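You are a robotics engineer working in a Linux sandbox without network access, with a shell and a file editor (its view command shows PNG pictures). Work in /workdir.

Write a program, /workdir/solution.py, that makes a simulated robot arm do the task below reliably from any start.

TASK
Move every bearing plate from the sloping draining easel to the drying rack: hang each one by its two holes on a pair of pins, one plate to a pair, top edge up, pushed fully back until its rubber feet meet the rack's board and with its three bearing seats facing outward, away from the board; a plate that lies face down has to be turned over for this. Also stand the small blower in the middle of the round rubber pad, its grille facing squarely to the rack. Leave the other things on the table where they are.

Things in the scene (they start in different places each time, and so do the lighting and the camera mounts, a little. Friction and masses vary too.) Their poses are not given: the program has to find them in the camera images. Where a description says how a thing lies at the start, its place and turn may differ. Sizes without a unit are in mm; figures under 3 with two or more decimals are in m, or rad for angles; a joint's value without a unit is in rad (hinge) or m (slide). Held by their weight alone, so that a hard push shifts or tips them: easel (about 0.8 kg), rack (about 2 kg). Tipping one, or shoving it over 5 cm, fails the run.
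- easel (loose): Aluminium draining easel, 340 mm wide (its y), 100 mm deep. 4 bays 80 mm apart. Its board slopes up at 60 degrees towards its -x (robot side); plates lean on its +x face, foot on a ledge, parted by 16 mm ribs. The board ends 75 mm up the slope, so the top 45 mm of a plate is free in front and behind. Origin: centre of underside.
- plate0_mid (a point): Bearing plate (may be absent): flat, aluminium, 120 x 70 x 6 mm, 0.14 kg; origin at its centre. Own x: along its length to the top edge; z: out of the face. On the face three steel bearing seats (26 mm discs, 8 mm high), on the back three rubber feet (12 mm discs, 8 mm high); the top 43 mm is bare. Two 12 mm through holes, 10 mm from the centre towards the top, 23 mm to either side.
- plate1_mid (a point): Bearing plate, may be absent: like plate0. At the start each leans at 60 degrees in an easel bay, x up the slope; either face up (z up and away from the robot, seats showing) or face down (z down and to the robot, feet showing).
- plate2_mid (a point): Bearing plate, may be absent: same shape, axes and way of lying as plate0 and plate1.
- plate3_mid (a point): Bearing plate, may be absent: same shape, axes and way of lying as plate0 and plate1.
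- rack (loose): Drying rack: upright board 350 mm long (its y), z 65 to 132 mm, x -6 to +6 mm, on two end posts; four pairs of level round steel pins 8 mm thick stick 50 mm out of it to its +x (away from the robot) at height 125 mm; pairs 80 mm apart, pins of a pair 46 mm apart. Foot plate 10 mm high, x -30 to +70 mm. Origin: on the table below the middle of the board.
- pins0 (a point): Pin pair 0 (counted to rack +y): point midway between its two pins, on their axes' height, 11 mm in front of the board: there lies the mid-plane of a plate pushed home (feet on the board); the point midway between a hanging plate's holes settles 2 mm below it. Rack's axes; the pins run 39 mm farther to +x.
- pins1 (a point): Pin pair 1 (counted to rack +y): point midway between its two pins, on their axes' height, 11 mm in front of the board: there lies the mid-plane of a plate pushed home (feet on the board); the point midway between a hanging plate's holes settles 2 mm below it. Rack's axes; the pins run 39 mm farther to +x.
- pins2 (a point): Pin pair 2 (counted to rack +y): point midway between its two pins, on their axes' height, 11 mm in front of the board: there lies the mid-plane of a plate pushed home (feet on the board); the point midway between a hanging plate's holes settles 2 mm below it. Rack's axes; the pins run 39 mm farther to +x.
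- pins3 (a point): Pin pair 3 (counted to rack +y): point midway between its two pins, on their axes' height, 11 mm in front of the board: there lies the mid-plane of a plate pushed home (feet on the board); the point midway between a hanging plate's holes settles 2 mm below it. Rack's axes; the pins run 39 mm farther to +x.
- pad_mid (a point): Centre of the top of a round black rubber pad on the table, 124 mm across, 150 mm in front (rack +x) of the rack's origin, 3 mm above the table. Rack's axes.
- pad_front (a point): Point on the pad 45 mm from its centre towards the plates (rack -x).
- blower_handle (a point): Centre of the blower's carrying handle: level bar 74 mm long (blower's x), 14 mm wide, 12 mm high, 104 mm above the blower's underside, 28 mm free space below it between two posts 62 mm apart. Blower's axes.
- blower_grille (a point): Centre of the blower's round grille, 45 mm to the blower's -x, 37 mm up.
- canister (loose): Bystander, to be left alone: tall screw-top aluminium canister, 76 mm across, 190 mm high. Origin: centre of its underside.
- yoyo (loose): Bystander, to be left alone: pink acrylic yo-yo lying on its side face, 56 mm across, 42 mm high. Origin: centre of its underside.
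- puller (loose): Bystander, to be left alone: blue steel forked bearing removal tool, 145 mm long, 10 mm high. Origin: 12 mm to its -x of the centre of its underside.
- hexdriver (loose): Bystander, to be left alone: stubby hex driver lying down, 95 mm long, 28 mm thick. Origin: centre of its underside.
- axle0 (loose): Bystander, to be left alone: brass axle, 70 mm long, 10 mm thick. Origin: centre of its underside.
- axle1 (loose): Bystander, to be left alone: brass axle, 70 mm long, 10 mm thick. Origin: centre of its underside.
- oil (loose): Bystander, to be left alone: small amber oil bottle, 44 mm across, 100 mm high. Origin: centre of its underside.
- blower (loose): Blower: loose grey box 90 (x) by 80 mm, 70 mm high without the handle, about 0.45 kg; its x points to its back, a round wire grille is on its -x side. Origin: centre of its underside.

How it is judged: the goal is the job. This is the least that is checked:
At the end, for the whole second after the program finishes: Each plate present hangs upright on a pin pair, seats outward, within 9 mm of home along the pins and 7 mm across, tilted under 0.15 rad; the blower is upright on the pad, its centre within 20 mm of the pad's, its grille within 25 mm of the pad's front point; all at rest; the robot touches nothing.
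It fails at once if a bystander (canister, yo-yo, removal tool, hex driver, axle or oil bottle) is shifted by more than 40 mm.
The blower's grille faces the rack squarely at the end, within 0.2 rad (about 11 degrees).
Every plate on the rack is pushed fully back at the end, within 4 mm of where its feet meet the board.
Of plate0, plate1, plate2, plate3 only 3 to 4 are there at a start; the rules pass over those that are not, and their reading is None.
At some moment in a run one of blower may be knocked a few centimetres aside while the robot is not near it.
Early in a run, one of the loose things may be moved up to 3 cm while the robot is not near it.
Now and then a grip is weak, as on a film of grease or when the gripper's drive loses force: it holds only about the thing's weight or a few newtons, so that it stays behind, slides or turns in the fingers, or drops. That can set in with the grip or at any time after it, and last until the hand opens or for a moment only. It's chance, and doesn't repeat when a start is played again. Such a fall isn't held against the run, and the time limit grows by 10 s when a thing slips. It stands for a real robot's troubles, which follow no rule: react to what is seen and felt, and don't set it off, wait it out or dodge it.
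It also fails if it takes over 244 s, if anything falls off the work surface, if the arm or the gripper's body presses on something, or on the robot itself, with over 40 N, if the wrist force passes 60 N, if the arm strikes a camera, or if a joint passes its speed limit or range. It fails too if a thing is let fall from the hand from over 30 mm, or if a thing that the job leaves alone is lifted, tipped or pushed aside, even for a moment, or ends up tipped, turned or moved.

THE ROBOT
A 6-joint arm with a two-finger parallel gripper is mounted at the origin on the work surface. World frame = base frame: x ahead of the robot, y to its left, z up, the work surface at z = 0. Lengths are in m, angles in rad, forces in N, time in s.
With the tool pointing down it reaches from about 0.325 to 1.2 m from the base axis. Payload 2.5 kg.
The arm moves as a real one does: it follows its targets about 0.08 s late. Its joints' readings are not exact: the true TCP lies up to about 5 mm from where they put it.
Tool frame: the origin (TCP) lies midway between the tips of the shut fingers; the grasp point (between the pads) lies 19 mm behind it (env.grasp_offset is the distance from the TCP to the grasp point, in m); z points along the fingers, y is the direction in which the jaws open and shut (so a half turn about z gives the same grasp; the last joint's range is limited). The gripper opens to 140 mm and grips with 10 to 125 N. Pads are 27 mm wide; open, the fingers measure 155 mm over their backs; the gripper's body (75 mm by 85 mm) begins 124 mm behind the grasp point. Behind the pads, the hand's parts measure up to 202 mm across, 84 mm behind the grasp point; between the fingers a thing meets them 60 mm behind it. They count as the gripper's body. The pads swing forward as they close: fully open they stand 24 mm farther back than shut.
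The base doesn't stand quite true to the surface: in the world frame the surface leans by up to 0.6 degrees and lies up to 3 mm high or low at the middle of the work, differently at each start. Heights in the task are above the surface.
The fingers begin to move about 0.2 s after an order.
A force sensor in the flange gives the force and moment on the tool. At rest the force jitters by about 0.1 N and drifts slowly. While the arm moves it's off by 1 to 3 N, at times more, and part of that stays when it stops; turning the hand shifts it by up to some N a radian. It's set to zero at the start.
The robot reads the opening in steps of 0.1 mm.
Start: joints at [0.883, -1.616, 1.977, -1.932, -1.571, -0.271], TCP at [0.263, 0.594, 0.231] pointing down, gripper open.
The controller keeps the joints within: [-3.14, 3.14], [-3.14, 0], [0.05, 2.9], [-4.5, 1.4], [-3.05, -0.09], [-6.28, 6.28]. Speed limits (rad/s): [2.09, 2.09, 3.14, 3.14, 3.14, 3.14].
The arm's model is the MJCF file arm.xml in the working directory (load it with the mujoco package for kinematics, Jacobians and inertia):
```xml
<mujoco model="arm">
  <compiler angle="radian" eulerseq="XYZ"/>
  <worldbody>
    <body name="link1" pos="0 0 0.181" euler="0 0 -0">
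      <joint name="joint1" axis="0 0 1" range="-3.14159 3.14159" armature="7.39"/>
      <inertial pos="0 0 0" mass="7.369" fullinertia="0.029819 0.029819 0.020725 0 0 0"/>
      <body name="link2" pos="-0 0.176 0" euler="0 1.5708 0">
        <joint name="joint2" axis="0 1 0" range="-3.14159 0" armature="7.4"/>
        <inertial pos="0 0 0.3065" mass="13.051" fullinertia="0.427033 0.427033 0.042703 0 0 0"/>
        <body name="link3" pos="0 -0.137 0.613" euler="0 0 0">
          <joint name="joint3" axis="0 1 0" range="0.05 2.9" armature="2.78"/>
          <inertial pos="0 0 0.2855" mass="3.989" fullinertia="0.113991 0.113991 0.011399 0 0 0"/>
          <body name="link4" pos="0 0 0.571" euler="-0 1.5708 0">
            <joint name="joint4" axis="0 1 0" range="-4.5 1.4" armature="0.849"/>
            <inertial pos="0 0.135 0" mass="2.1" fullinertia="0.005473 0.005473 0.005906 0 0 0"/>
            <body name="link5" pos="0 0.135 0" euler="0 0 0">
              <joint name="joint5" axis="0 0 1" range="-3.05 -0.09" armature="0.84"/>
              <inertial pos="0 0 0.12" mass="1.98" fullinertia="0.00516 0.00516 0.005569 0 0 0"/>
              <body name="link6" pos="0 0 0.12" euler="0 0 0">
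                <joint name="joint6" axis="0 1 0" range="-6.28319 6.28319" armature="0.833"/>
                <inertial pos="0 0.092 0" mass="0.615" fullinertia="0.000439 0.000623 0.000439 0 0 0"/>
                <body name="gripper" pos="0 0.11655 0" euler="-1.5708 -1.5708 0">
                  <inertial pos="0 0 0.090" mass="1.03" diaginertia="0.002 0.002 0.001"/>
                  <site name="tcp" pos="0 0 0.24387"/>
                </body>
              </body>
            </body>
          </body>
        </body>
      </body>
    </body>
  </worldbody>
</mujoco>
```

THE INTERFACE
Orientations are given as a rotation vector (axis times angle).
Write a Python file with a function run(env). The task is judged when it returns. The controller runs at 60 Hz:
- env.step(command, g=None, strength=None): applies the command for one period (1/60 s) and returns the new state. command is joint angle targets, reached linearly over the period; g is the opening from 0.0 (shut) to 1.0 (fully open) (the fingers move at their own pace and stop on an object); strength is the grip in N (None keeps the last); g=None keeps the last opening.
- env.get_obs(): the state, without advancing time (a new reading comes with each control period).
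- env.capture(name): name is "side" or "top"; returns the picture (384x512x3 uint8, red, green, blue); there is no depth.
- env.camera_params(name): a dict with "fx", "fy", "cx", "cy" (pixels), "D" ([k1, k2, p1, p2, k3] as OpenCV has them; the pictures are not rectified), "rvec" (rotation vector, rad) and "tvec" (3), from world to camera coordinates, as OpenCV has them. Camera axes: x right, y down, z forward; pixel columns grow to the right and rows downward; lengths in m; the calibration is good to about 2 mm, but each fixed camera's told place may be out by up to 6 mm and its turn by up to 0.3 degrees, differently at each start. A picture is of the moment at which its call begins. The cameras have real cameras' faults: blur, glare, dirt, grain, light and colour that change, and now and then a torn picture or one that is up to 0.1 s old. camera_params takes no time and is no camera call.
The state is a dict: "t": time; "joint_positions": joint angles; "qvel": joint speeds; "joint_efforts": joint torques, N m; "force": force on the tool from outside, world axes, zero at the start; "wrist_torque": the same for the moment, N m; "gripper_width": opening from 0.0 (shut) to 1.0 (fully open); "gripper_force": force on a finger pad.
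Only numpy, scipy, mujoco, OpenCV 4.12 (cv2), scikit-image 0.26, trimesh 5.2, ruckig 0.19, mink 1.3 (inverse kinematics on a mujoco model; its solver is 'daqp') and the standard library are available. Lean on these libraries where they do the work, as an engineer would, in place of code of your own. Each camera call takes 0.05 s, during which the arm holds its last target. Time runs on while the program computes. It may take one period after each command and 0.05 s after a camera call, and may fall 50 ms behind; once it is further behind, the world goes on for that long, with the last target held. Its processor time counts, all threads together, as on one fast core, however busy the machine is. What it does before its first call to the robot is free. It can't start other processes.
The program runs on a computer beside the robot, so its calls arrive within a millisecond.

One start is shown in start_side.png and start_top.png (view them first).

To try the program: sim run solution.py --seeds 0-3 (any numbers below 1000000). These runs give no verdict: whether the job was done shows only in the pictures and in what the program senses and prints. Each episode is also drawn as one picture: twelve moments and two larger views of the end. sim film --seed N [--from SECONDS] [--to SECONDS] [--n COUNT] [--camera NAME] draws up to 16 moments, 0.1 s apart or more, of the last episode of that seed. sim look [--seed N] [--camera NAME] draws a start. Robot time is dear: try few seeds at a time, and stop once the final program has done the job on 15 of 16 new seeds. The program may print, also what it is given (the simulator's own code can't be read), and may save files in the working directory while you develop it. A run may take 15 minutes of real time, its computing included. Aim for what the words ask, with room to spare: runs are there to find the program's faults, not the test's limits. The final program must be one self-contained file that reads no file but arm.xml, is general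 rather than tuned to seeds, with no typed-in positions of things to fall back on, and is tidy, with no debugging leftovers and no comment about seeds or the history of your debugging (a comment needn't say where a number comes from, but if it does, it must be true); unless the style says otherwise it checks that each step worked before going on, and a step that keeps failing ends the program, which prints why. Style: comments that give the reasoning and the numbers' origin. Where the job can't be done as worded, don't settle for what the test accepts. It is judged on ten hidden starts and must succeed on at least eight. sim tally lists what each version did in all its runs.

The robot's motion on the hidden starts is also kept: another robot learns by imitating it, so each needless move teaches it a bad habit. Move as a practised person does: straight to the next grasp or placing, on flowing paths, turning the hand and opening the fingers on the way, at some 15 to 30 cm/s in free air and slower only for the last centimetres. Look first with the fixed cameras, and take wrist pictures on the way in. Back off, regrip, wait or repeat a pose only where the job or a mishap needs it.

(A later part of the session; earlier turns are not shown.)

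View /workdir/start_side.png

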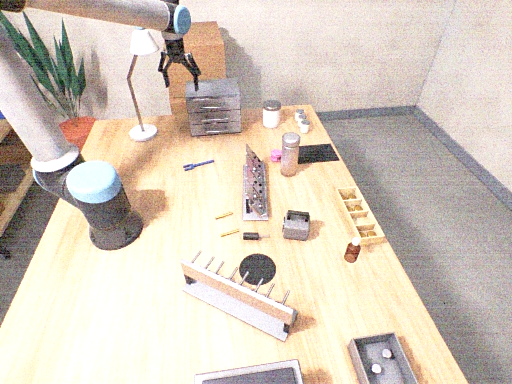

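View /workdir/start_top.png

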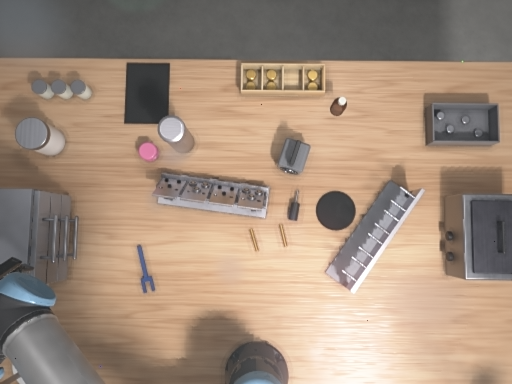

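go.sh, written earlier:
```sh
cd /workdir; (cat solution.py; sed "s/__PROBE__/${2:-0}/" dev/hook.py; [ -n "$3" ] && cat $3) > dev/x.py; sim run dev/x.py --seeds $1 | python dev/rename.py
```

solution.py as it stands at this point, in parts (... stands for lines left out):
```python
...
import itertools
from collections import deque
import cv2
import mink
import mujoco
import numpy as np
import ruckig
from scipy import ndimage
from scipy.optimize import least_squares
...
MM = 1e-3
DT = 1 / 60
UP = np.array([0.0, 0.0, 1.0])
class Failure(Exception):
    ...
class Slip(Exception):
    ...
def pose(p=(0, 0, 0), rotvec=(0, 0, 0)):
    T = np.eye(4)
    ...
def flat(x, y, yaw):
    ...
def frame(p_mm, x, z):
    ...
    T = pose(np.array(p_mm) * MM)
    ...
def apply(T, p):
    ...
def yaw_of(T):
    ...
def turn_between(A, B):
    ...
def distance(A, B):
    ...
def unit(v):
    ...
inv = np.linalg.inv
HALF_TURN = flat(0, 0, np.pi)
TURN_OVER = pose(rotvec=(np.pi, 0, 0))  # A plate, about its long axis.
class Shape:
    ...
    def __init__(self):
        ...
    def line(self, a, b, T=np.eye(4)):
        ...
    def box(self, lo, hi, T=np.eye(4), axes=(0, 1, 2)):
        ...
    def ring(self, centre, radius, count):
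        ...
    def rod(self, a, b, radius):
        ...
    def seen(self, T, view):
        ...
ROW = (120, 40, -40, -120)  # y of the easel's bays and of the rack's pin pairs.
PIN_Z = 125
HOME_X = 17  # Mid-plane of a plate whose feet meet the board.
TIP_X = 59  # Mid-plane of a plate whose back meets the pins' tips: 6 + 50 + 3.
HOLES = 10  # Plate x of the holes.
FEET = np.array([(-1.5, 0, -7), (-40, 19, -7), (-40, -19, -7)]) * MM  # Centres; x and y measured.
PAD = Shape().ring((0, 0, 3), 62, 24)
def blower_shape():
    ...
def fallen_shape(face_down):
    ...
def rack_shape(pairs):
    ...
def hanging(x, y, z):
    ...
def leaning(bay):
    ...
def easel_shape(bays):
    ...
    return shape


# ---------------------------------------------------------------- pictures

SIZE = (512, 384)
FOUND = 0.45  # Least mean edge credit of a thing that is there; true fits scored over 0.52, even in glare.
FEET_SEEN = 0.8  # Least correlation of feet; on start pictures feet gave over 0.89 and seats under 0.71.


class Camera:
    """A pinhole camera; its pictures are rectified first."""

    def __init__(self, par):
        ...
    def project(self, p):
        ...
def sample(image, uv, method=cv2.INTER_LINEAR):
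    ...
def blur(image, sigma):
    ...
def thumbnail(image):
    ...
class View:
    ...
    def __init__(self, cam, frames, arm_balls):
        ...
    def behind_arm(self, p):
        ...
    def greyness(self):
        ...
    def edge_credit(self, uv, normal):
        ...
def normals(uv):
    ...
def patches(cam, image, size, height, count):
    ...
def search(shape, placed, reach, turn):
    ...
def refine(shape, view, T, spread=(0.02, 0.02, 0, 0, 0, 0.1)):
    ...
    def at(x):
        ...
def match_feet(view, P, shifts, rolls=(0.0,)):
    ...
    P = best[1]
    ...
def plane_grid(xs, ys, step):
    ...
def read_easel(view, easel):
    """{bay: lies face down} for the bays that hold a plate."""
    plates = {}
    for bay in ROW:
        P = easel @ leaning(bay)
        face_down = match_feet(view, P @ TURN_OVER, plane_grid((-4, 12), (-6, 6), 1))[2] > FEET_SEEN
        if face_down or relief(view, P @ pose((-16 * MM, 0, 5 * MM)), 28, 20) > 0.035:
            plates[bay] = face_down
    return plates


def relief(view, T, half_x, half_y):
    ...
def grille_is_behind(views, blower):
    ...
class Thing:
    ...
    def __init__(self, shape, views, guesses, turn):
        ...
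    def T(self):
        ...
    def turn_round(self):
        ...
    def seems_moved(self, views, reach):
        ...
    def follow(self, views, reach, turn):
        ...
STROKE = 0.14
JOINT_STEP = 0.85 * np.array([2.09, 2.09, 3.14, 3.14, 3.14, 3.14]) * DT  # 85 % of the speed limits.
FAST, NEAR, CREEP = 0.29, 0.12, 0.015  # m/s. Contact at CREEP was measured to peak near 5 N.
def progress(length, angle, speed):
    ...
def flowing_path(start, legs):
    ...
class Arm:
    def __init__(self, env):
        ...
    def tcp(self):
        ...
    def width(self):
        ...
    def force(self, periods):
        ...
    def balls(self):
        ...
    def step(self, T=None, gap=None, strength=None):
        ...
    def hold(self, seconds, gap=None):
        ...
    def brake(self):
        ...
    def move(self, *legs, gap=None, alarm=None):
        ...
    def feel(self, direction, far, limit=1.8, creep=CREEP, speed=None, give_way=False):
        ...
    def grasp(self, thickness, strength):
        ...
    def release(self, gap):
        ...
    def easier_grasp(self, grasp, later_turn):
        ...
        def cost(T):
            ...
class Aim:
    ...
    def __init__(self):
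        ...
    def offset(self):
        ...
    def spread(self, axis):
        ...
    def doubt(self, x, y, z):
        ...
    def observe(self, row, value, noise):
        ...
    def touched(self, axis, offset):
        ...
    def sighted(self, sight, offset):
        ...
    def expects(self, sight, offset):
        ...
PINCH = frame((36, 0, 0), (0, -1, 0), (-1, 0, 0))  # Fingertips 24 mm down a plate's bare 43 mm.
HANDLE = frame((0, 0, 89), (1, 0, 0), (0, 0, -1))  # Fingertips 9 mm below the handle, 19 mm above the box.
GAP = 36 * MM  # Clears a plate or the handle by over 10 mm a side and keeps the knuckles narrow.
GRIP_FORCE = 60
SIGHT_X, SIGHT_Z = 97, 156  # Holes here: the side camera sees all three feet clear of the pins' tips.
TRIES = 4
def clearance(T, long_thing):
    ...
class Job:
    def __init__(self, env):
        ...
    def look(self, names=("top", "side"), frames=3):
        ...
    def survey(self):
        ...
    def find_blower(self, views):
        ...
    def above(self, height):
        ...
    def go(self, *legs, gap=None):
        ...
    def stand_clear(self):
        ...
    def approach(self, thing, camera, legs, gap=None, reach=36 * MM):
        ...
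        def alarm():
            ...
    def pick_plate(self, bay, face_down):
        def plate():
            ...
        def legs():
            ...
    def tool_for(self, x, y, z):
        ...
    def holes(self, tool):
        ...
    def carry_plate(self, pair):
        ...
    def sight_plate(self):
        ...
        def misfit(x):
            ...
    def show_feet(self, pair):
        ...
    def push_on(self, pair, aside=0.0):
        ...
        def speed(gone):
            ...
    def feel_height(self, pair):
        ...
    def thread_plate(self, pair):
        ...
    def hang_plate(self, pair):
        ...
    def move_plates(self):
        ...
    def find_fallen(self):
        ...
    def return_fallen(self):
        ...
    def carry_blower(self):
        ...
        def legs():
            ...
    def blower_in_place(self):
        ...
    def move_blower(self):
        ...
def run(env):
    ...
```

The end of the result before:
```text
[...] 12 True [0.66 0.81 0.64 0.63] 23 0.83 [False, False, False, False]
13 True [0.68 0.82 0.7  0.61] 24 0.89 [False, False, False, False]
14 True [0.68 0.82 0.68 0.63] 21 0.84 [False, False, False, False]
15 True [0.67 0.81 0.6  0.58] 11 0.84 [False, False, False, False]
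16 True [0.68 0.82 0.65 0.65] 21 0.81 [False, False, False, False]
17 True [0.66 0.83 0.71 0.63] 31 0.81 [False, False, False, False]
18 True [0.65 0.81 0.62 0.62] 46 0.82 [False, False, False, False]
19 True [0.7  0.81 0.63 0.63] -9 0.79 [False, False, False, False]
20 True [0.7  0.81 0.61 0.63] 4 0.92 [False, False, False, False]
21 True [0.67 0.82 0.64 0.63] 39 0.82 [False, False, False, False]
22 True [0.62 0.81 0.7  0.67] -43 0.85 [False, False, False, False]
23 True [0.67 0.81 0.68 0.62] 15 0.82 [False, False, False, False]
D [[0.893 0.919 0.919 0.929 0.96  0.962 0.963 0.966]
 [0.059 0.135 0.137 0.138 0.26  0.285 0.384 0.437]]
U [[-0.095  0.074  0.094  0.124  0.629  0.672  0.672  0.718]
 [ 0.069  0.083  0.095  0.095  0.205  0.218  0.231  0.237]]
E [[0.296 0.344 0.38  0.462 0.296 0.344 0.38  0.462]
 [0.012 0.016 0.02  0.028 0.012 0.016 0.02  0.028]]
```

```bash
cd /workdir; python - <<'E'
s=open('solution.py').read()
s=s.replace('''        if face_down or relief(view, P @ pose((-16 * MM, 0, 5 * MM)), 28, 20) > 0.035:''','''        # On start pictures the relief of seats was 0.069 or more, that of an empty bay under 0.03.
        if face_down or relief(view, P @ pose((-16 * MM, 0, 5 * MM)), 28, 20) > 0.04:''').replace("seats under 0.71","seats under 0.72")
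open('solution.py','w').write(s)
E
time bash dev/go.sh 4-11 | grep -v "sight_plate.*True" | cut -c1-150
```

```text
seed 4: ran (51.23 s, 0.47 s of it while the program computed)
  peaks (forces smoothed over 0.04 s; joint_speed as a share of its limit): {'wrist_N': 6.97, 'joint_speed': 0.55}
  printed:
    0.0 survey []  aim [0. 0. 0. 0.] w140.0
    3.4 pick_plate [120, np.False_] True aim [0. 0. 0. 0.] w3.2
    something has moved; looking again
    10.2 push_on [120] False aim [-2.3 -1.2 -1.5 -0. ] w3.2
    11.2 push_on [120, 2] False aim [-2.1 -1.  -1.9 -0. ] w3.2
    12.2 push_on [120, -2] False aim [-1.8 -0.7 -2.3 -0.1] w3.2
    the holes miss the pins; feeling for their height
    15.5 feel_height [120]  aim [-1.7  0.1 -5.4  0.8] w3.2
    18.1 push_on [120] True aim [-1.4 -0.7 -5.4  1.5] w3.2
    22.9 pick_plate [40, np.False_] True aim [-1.4 -0.6 -5.7  1.6] w3.2
    29.4 push_on [40] True aim [-0.7 -1.6 -5.4  1.7] w3.2
    34.1 pick_plate [-40, np.True_] True aim [-0.6 -1.5 -6.   1.8] w3.2
    40.4 push_on [-40] True aim [-0.6 -0.2 -5.4  2.1] w3.2
    blower: 2 mm from the pad's centre, turned -0.00 rad, fit 0.70
    49.7 move_blower []  aim [-0.6 -0.2 -5.6  2.1] w36.0
    FILE 1799216286552587666
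seed 5: ran (73.86 s, 0.72 s of it while the program computed)
  peaks (forces smoothed over 0.04 s; joint_speed as a share of its limit): {'wrist_N': 6.06, 'joint_speed': 0.6}
  printed:
    0.0 survey []  aim [0. 0. 0. 0.] w140.0
    3.5 pick_plate [120, np.False_] True aim [0. 0. 0. 0.] w3.4
    9.1 push_on [120] False aim [  1.2 -10.    2.6   0.1] w3.4
    11.0 push_on [120] True aim [  1.  -10.2   2.9   0.1] w3.4
    16.0 pick_plate [40, np.True_] True aim [  1.  -10.3   3.4  -0.1] w3.3
    21.4 push_on [40] False aim [ 1.3  1.4  2.5 -0.6] w3.2
    22.3 push_on [40] False aim [ 1.4  1.5  2.5 -0.7] w3.2
    23.2 push_on [40, 2] False aim [ 1.5  1.5  2.4 -0.7] w3.2
    24.2 push_on [40, -2] False aim [ 1.5  1.5  2.4 -0.7] w3.2
    the holes miss the pins; feeling for their height
    27.5 feel_height [40]  aim [ 1.6  2.   0.2 -0.2] w3.2
    29.1 push_on [40] False aim [ 1.6  2.1  0.2 -0.3] w3.2
    30.0 push_on [40, 2] False aim [ 1.6  2.1  0.2 -0.4] w3.2
    31.9 push_on [40, -2] True aim [ 1.5  2.1  0.2 -0.3] w3.2
    36.6 pick_plate [-40, np.True_] True aim [ 1.5  2.1 -0.2 -0.2] w3.4
    41.9 push_on [-40] False aim [2.  0.7 0.8 0.1] w3.4
    42.8 push_on [-40, 2] False aim [1.9 0.7 0.8 0.1] w3.4
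    43.8 push_on [-40, -2] False aim [1.9 0.6 0.8 0.1] w3.4
    the holes miss the pins; feeling for their height
    47.5 feel_height [-40]  aim [ 1.9  0.2  3.5 -0.2] w3.4
    49.1 push_on [-40] False aim [ 1.9  0.3  3.5 -0.2] w3.4
    50.0 push_on [-40, 2] False aim [ 1.9  0.2  3.5 -0.2] w3.4
    51.9 push_on [-40, -2] True aim [ 1.9  0.2  3.5 -0.2] w3.4
    56.7 pick_plate [-120, np.False_] True aim [ 1.9  0.2  3.6 -0.2] w3.3
    62.9 push_on [-120] True aim [-0.5 -4.1  3.5 -0.2] w3.3
    the blower has moved
    blower: 7 mm from the pad's centre, turned -0.02 rad, fit 0.62
    72.3 move_blower []  aim [-0.5 -4.   3.1 -0.2] w36.0
    FILE 1799216342949761234
seed 6: ran (40.21 s, 0.51 s of it while the program computed)
  peaks (forces smoothed over 0.04 s; joint_speed as a share of its limit): {'wrist_N': 5.52, 'joint_speed': 0.63}
  printed:
    0.0 survey []  aim [0. 0. 0. 0.] w140.0
    3.7 pick_plate [120, np.False_] True aim [0. 0. 0. 0.] w3.4
    10.2 push_on [120] True aim [ 2.2 -8.6  1.1  0. ] w3.3
    14.1 pick_plate [40, np.False_] True aim [ 2.3 -8.2 -0.9  0.7] w3.4
    19.8 push_on [40] True aim [ 2.8 -6.  -0.7  0.7] w3.2
    23.7 pick_plate [-40, np.True_] True aim [ 2.8 -5.8 -2.   1.1] w3.4
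    29.7 push_on [-40] True aim [ 3.5 -3.7 -0.8  1.5] w3.4
    the blower has moved
    blower: 7 mm from the pad's centre, turned 0.00 rad, fit 0.78
    38.7 move_blower []  aim [ 3.5 -3.8 -0.5  1.4] w36.0
    FILE 1799216271992885149
seed 7: ran (51.11 s, 0.47 s of it while the program computed)
  peaks (forces smoothed over 0.04 s; joint_speed as a share of its limit): {'wrist_N': 6.09, 'joint_speed': 0.59}
  printed:
    0.0 survey []  aim [0. 0. 0. 0.] w140.0
    4.0 pick_plate [120, np.True_] True aim [0. 0. 0. 0.] w3.3
    10.5 push_on [120] True aim [ 0.3 -1.5  3.5  0.1] w3.3
    14.8 pick_plate [40, np.False_] True aim [ 0.3 -1.2  1.5  0.7] w3.3
    20.4 push_on [40] True aim [0.2 4.4 1.6 0.8] w3.3
    24.5 pick_plate [-40, np.True_] True aim [0.2 4.5 1.1 0.9] w3.4
    30.4 push_on [-40] True aim [ 1.7 -4.4  1.8  1.1] w3.4
    34.4 pick_plate [-120, np.False_] True aim [ 1.7 -4.4  2.2  1. ] w3.5
    39.8 push_on [-120] True aim [0.3 3.4 2.  0.9] w3.5
    the blower has moved
    blower: 4 mm from the pad's centre, turned -0.00 rad, fit 0.68
    49.6 move_blower []  aim [0.3 3.4 2.3 0.9] w36.0
    FILE 1799216294058204659
seed 8: ran (51.25 s, 0.52 s of it while the program computed)
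  peaks (forces smoothed over 0.04 s; joint_speed as a share of its limit): {'wrist_N': 6.26, 'joint_speed': 0.56}
  printed:
    0.0 survey []  aim [0. 0. 0. 0.] w140.0
    3.9 pick_plate [120, np.False_] True aim [0. 0. 0. 0.] w3.3
    10.4 push_on [120] True aim [-3.9 -3.8 -1.9 -0. ] w3.2
    14.5 pick_plate [40, np.True_] True aim [-3.8 -3.4 -3.7  0.4] w3.3
    20.5 push_on [40] True aim [-2.8 -9.7 -2.5  1.1] w3.3
    24.8 pick_plate [-40, np.False_] True aim [-2.8 -9.8 -1.6  0.9] w3.3
    30.4 push_on [-40] True aim [-4.4 -4.1 -1.2  1.1] w3.3
    34.5 pick_plate [-120, np.True_] True aim [-4.4 -4.  -1.7  1.2] w3.3
    40.4 push_on [-120] True aim [ -3.4 -10.5  -1.    1.4] w3.3
    the blower has moved
    blower: 10 mm from the pad's centre, turned 0.00 rad, fit 0.69
    49.7 move_blower []  aim [ -3.4 -10.5  -1.    1.4] w36.0
    FILE 1799216423053074255
seed 9: ran (54.06 s, 0.66 s of it while the program computed)
  peaks (forces smoothed over 0.04 s; joint_speed as a share of its limit): {'wrist_N': 5.79, 'joint_speed': 0.56}
  printed:
    0.0 survey []  aim [0. 0. 0. 0.] w140.0
    3.9 pick_plate [120, np.False_] True aim [0. 0. 0. 0.] w3.2
    9.7 push_on [120] False aim [ 2.6 -5.4 -4.7 -0.1] w3.2
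    11.6 push_on [120] True aim [ 2.8 -5.3 -4.9 -0.1] w3.2
    16.2 pick_plate [40, np.True_] True aim [ 2.8 -5.2 -5.8  0.1] w3.2
    22.4 push_on [40] True aim [ 4.4  0.4 -5.3  0.4] w3.2
    something has moved; looking again
    28.2 pick_plate [-40, np.True_] True aim [ 4.4  0.3 -4.8  0.2] w3.3
    34.1 push_on [-40] True aim [ 4.2 -0.9 -4.2  0.5] w3.3
    38.7 pick_plate [-120, np.False_] True aim [ 4.2 -0.9 -3.6  0.4] w3.2
    44.5 push_on [-120] True aim [ 2.8 -7.1 -3.9  0.4] w3.2
    the blower has moved
    blower: 7 mm from the pad's centre, turned -0.01 rad, fit 0.67
    52.5 move_blower []  aim [ 2.8 -7.1 -4.   0.4] w36.0
    FILE 1799216430148290006
seed 10: ran (57.95 s, 0.48 s of it while the program computed)
  peaks (forces smoothed over 0.04 s; joint_speed as a share of its limit): {'wrist_N': 5.71, 'joint_speed': 0.65}
  printed:
    0.0 survey []  aim [0. 0. 0. 0.] w140.0
    3.3 pick_plate [120, np.False_] True aim [0. 0. 0. 0.] w3.5
    10.5 push_on [120] True aim [ 1.9 -5.6  2.6  0.1] w3.5
    15.6 pick_plate [40, np.True_] True aim [ 1.9 -5.4  1.5  0.3] w3.5
    21.3 push_on [40] False aim [4.2 5.3 1.9 0.5] w3.5
    23.0 push_on [40] True aim [4.  5.2 2.  0.6] w3.5
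    27.9 pick_plate [-40, np.True_] True aim [4.  5.4 1.  0.8] w3.5
    34.3 push_on [-40] True aim [3.9 4.9 1.6 1.1] w3.5
    39.1 pick_plate [-120, np.False_] True aim [3.9 5.  1.2 1.1] w3.4
    45.5 push_on [-120] True aim [ 2.3 -2.9  0.9  1. ] w3.4
    something has moved; looking again
    blower: 5 mm from the pad's centre, turned -0.03 rad, fit 0.61
    56.4 move_blower []  aim [ 2.2 -2.9  1.5  0.9] w36.0
    FILE 1799216450714494897
seed 11: ran (82.05 s, 0.6 s of it while the program computed)
  peaks (forces smoothed over 0.04 s; joint_speed as a share of its limit): {'wrist_N': 10.99, 'joint_speed': 0.58}
  printed:
    0.0 survey []  aim [0. 0. 0. 0.] w140.0
    3.5 pick_plate [120, np.True_] True aim [0. 0. 0. 0.] w3.1
    9.1 push_on [120] False aim [-0.9  2.   1.3  0. ] w3.1
    10.0 push_on [120] False aim [-0.6  2.2  0.9  0. ] w3.1
    10.9 push_on [120, 2] False aim [-0.4  2.4  0.6  0. ] w3.1
    12.0 push_on [120, -2] False aim [-0.1  2.6  0.2  0. ] w3.1
    the holes miss the pins; feeling for their height
    15.2 feel_height [120]  aim [-0.1  3.8 -4.6  1.3] w3.1
    the plate has shifted in the fingers
    16.9 push_on [120] False aim [ 0.1  4.  -6.7  1.2] w3.1
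    17.9 push_on [120, 2] False aim [ 0.3  4.1 -6.8  1.1] w3.1
    18.9 push_on [120, -2] False aim [ 0.5  4.3 -7.   1. ] w3.1
    20.0 push_on [120, 4] False aim [ 0.6  4.4 -7.1  1. ] w3.1
    21.1 push_on [120, -4] False aim [ 0.8  4.5 -7.3  0.9] w3.1
    the holes miss the pins; feeling for their height
    24.3 feel_height [120]  aim [  0.8   6.  -12.3   1.9] w3.1
    26.9 push_on [120] True aim [  1.    4.9 -12.2   2.6] w3.1
    31.6 pick_plate [40, np.True_] True aim [  1.    5.  -12.6   2.8] w3.1
    36.8 push_on [40] False aim [  2.5   0.5 -10.3   3.6] w3.1
    37.6 push_on [40] False aim [  2.3   0.4 -10.2   3.6] w3.1
    38.5 push_on [40, 2] False aim [  2.3   0.4 -10.2   3.6] w3.1
    39.5 push_on [40, -2] False aim [  2.3   0.4 -10.2   3.6] w3.1
    the holes miss the pins; feeling for their height
    43.4 feel_height [40]  aim [ 2.2 -0.9 -5.   2.9] w3.1
    46.0 push_on [40] True aim [ 2.2 -1.1 -5.   3. ] w3.1
    50.7 pick_plate [-40, np.False_] True aim [ 2.2 -1.1 -5.   3. ] w3.2
    55.8 push_on [-40] False aim [ 0.2 -6.6 -5.   3. ] w3.2
    56.6 push_on [-40] False aim [ 0.  -6.6 -4.9  3.1] w3.2
    57.5 push_on [-40, 2] False aim [-0.1 -6.6 -4.9  3.1] w3.2
    59.3 push_on [-40, -2] True aim [-0.2 -6.7 -4.8  3.1] w3.2
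    64.0 pick_plate [-120, np.False_] True aim [-0.2 -6.7 -4.6  3.1] w3.2
    69.0 push_on [-120] False aim [-1.3 -4.4 -4.7  3.1] w3.2
    69.9 push_on [-120, 2] False aim [-1.2 -4.3 -4.8  3.1] w3.2
    71.8 push_on [-120, -2] True aim [-1.2 -4.3 -4.8  3.1] w3.2
    the blower has moved
    blower: 3 mm from the pad's centre, turned -0.01 rad, fit 0.67
    80.5 move_blower []  aim [-1.2 -4.4 -4.6  3. ] w36.0
    FILE 1799216548232428374
seed 4 drawn, picture: /workdir/pics/film_41_4.png
seed 5 drawn, picture: /workdir/pics/film_41_5.png
seed 6 drawn, picture: /workdir/pics/film_41_6.png
seed 7 drawn, picture: /workdir/pics/film_41_7.png
seed 8 drawn, picture: /workdir/pics/film_41_8.png
seed 9 drawn, picture: /workdir/pics/film_41_9.png
seed 10 drawn, picture: /workdir/pics/film_41_10.png
seed 11 drawn, picture: /workdir/pics/film_41_11.png
8 run

real	6m39.010s
user	0m0.086s
sys	0m0.041s
```

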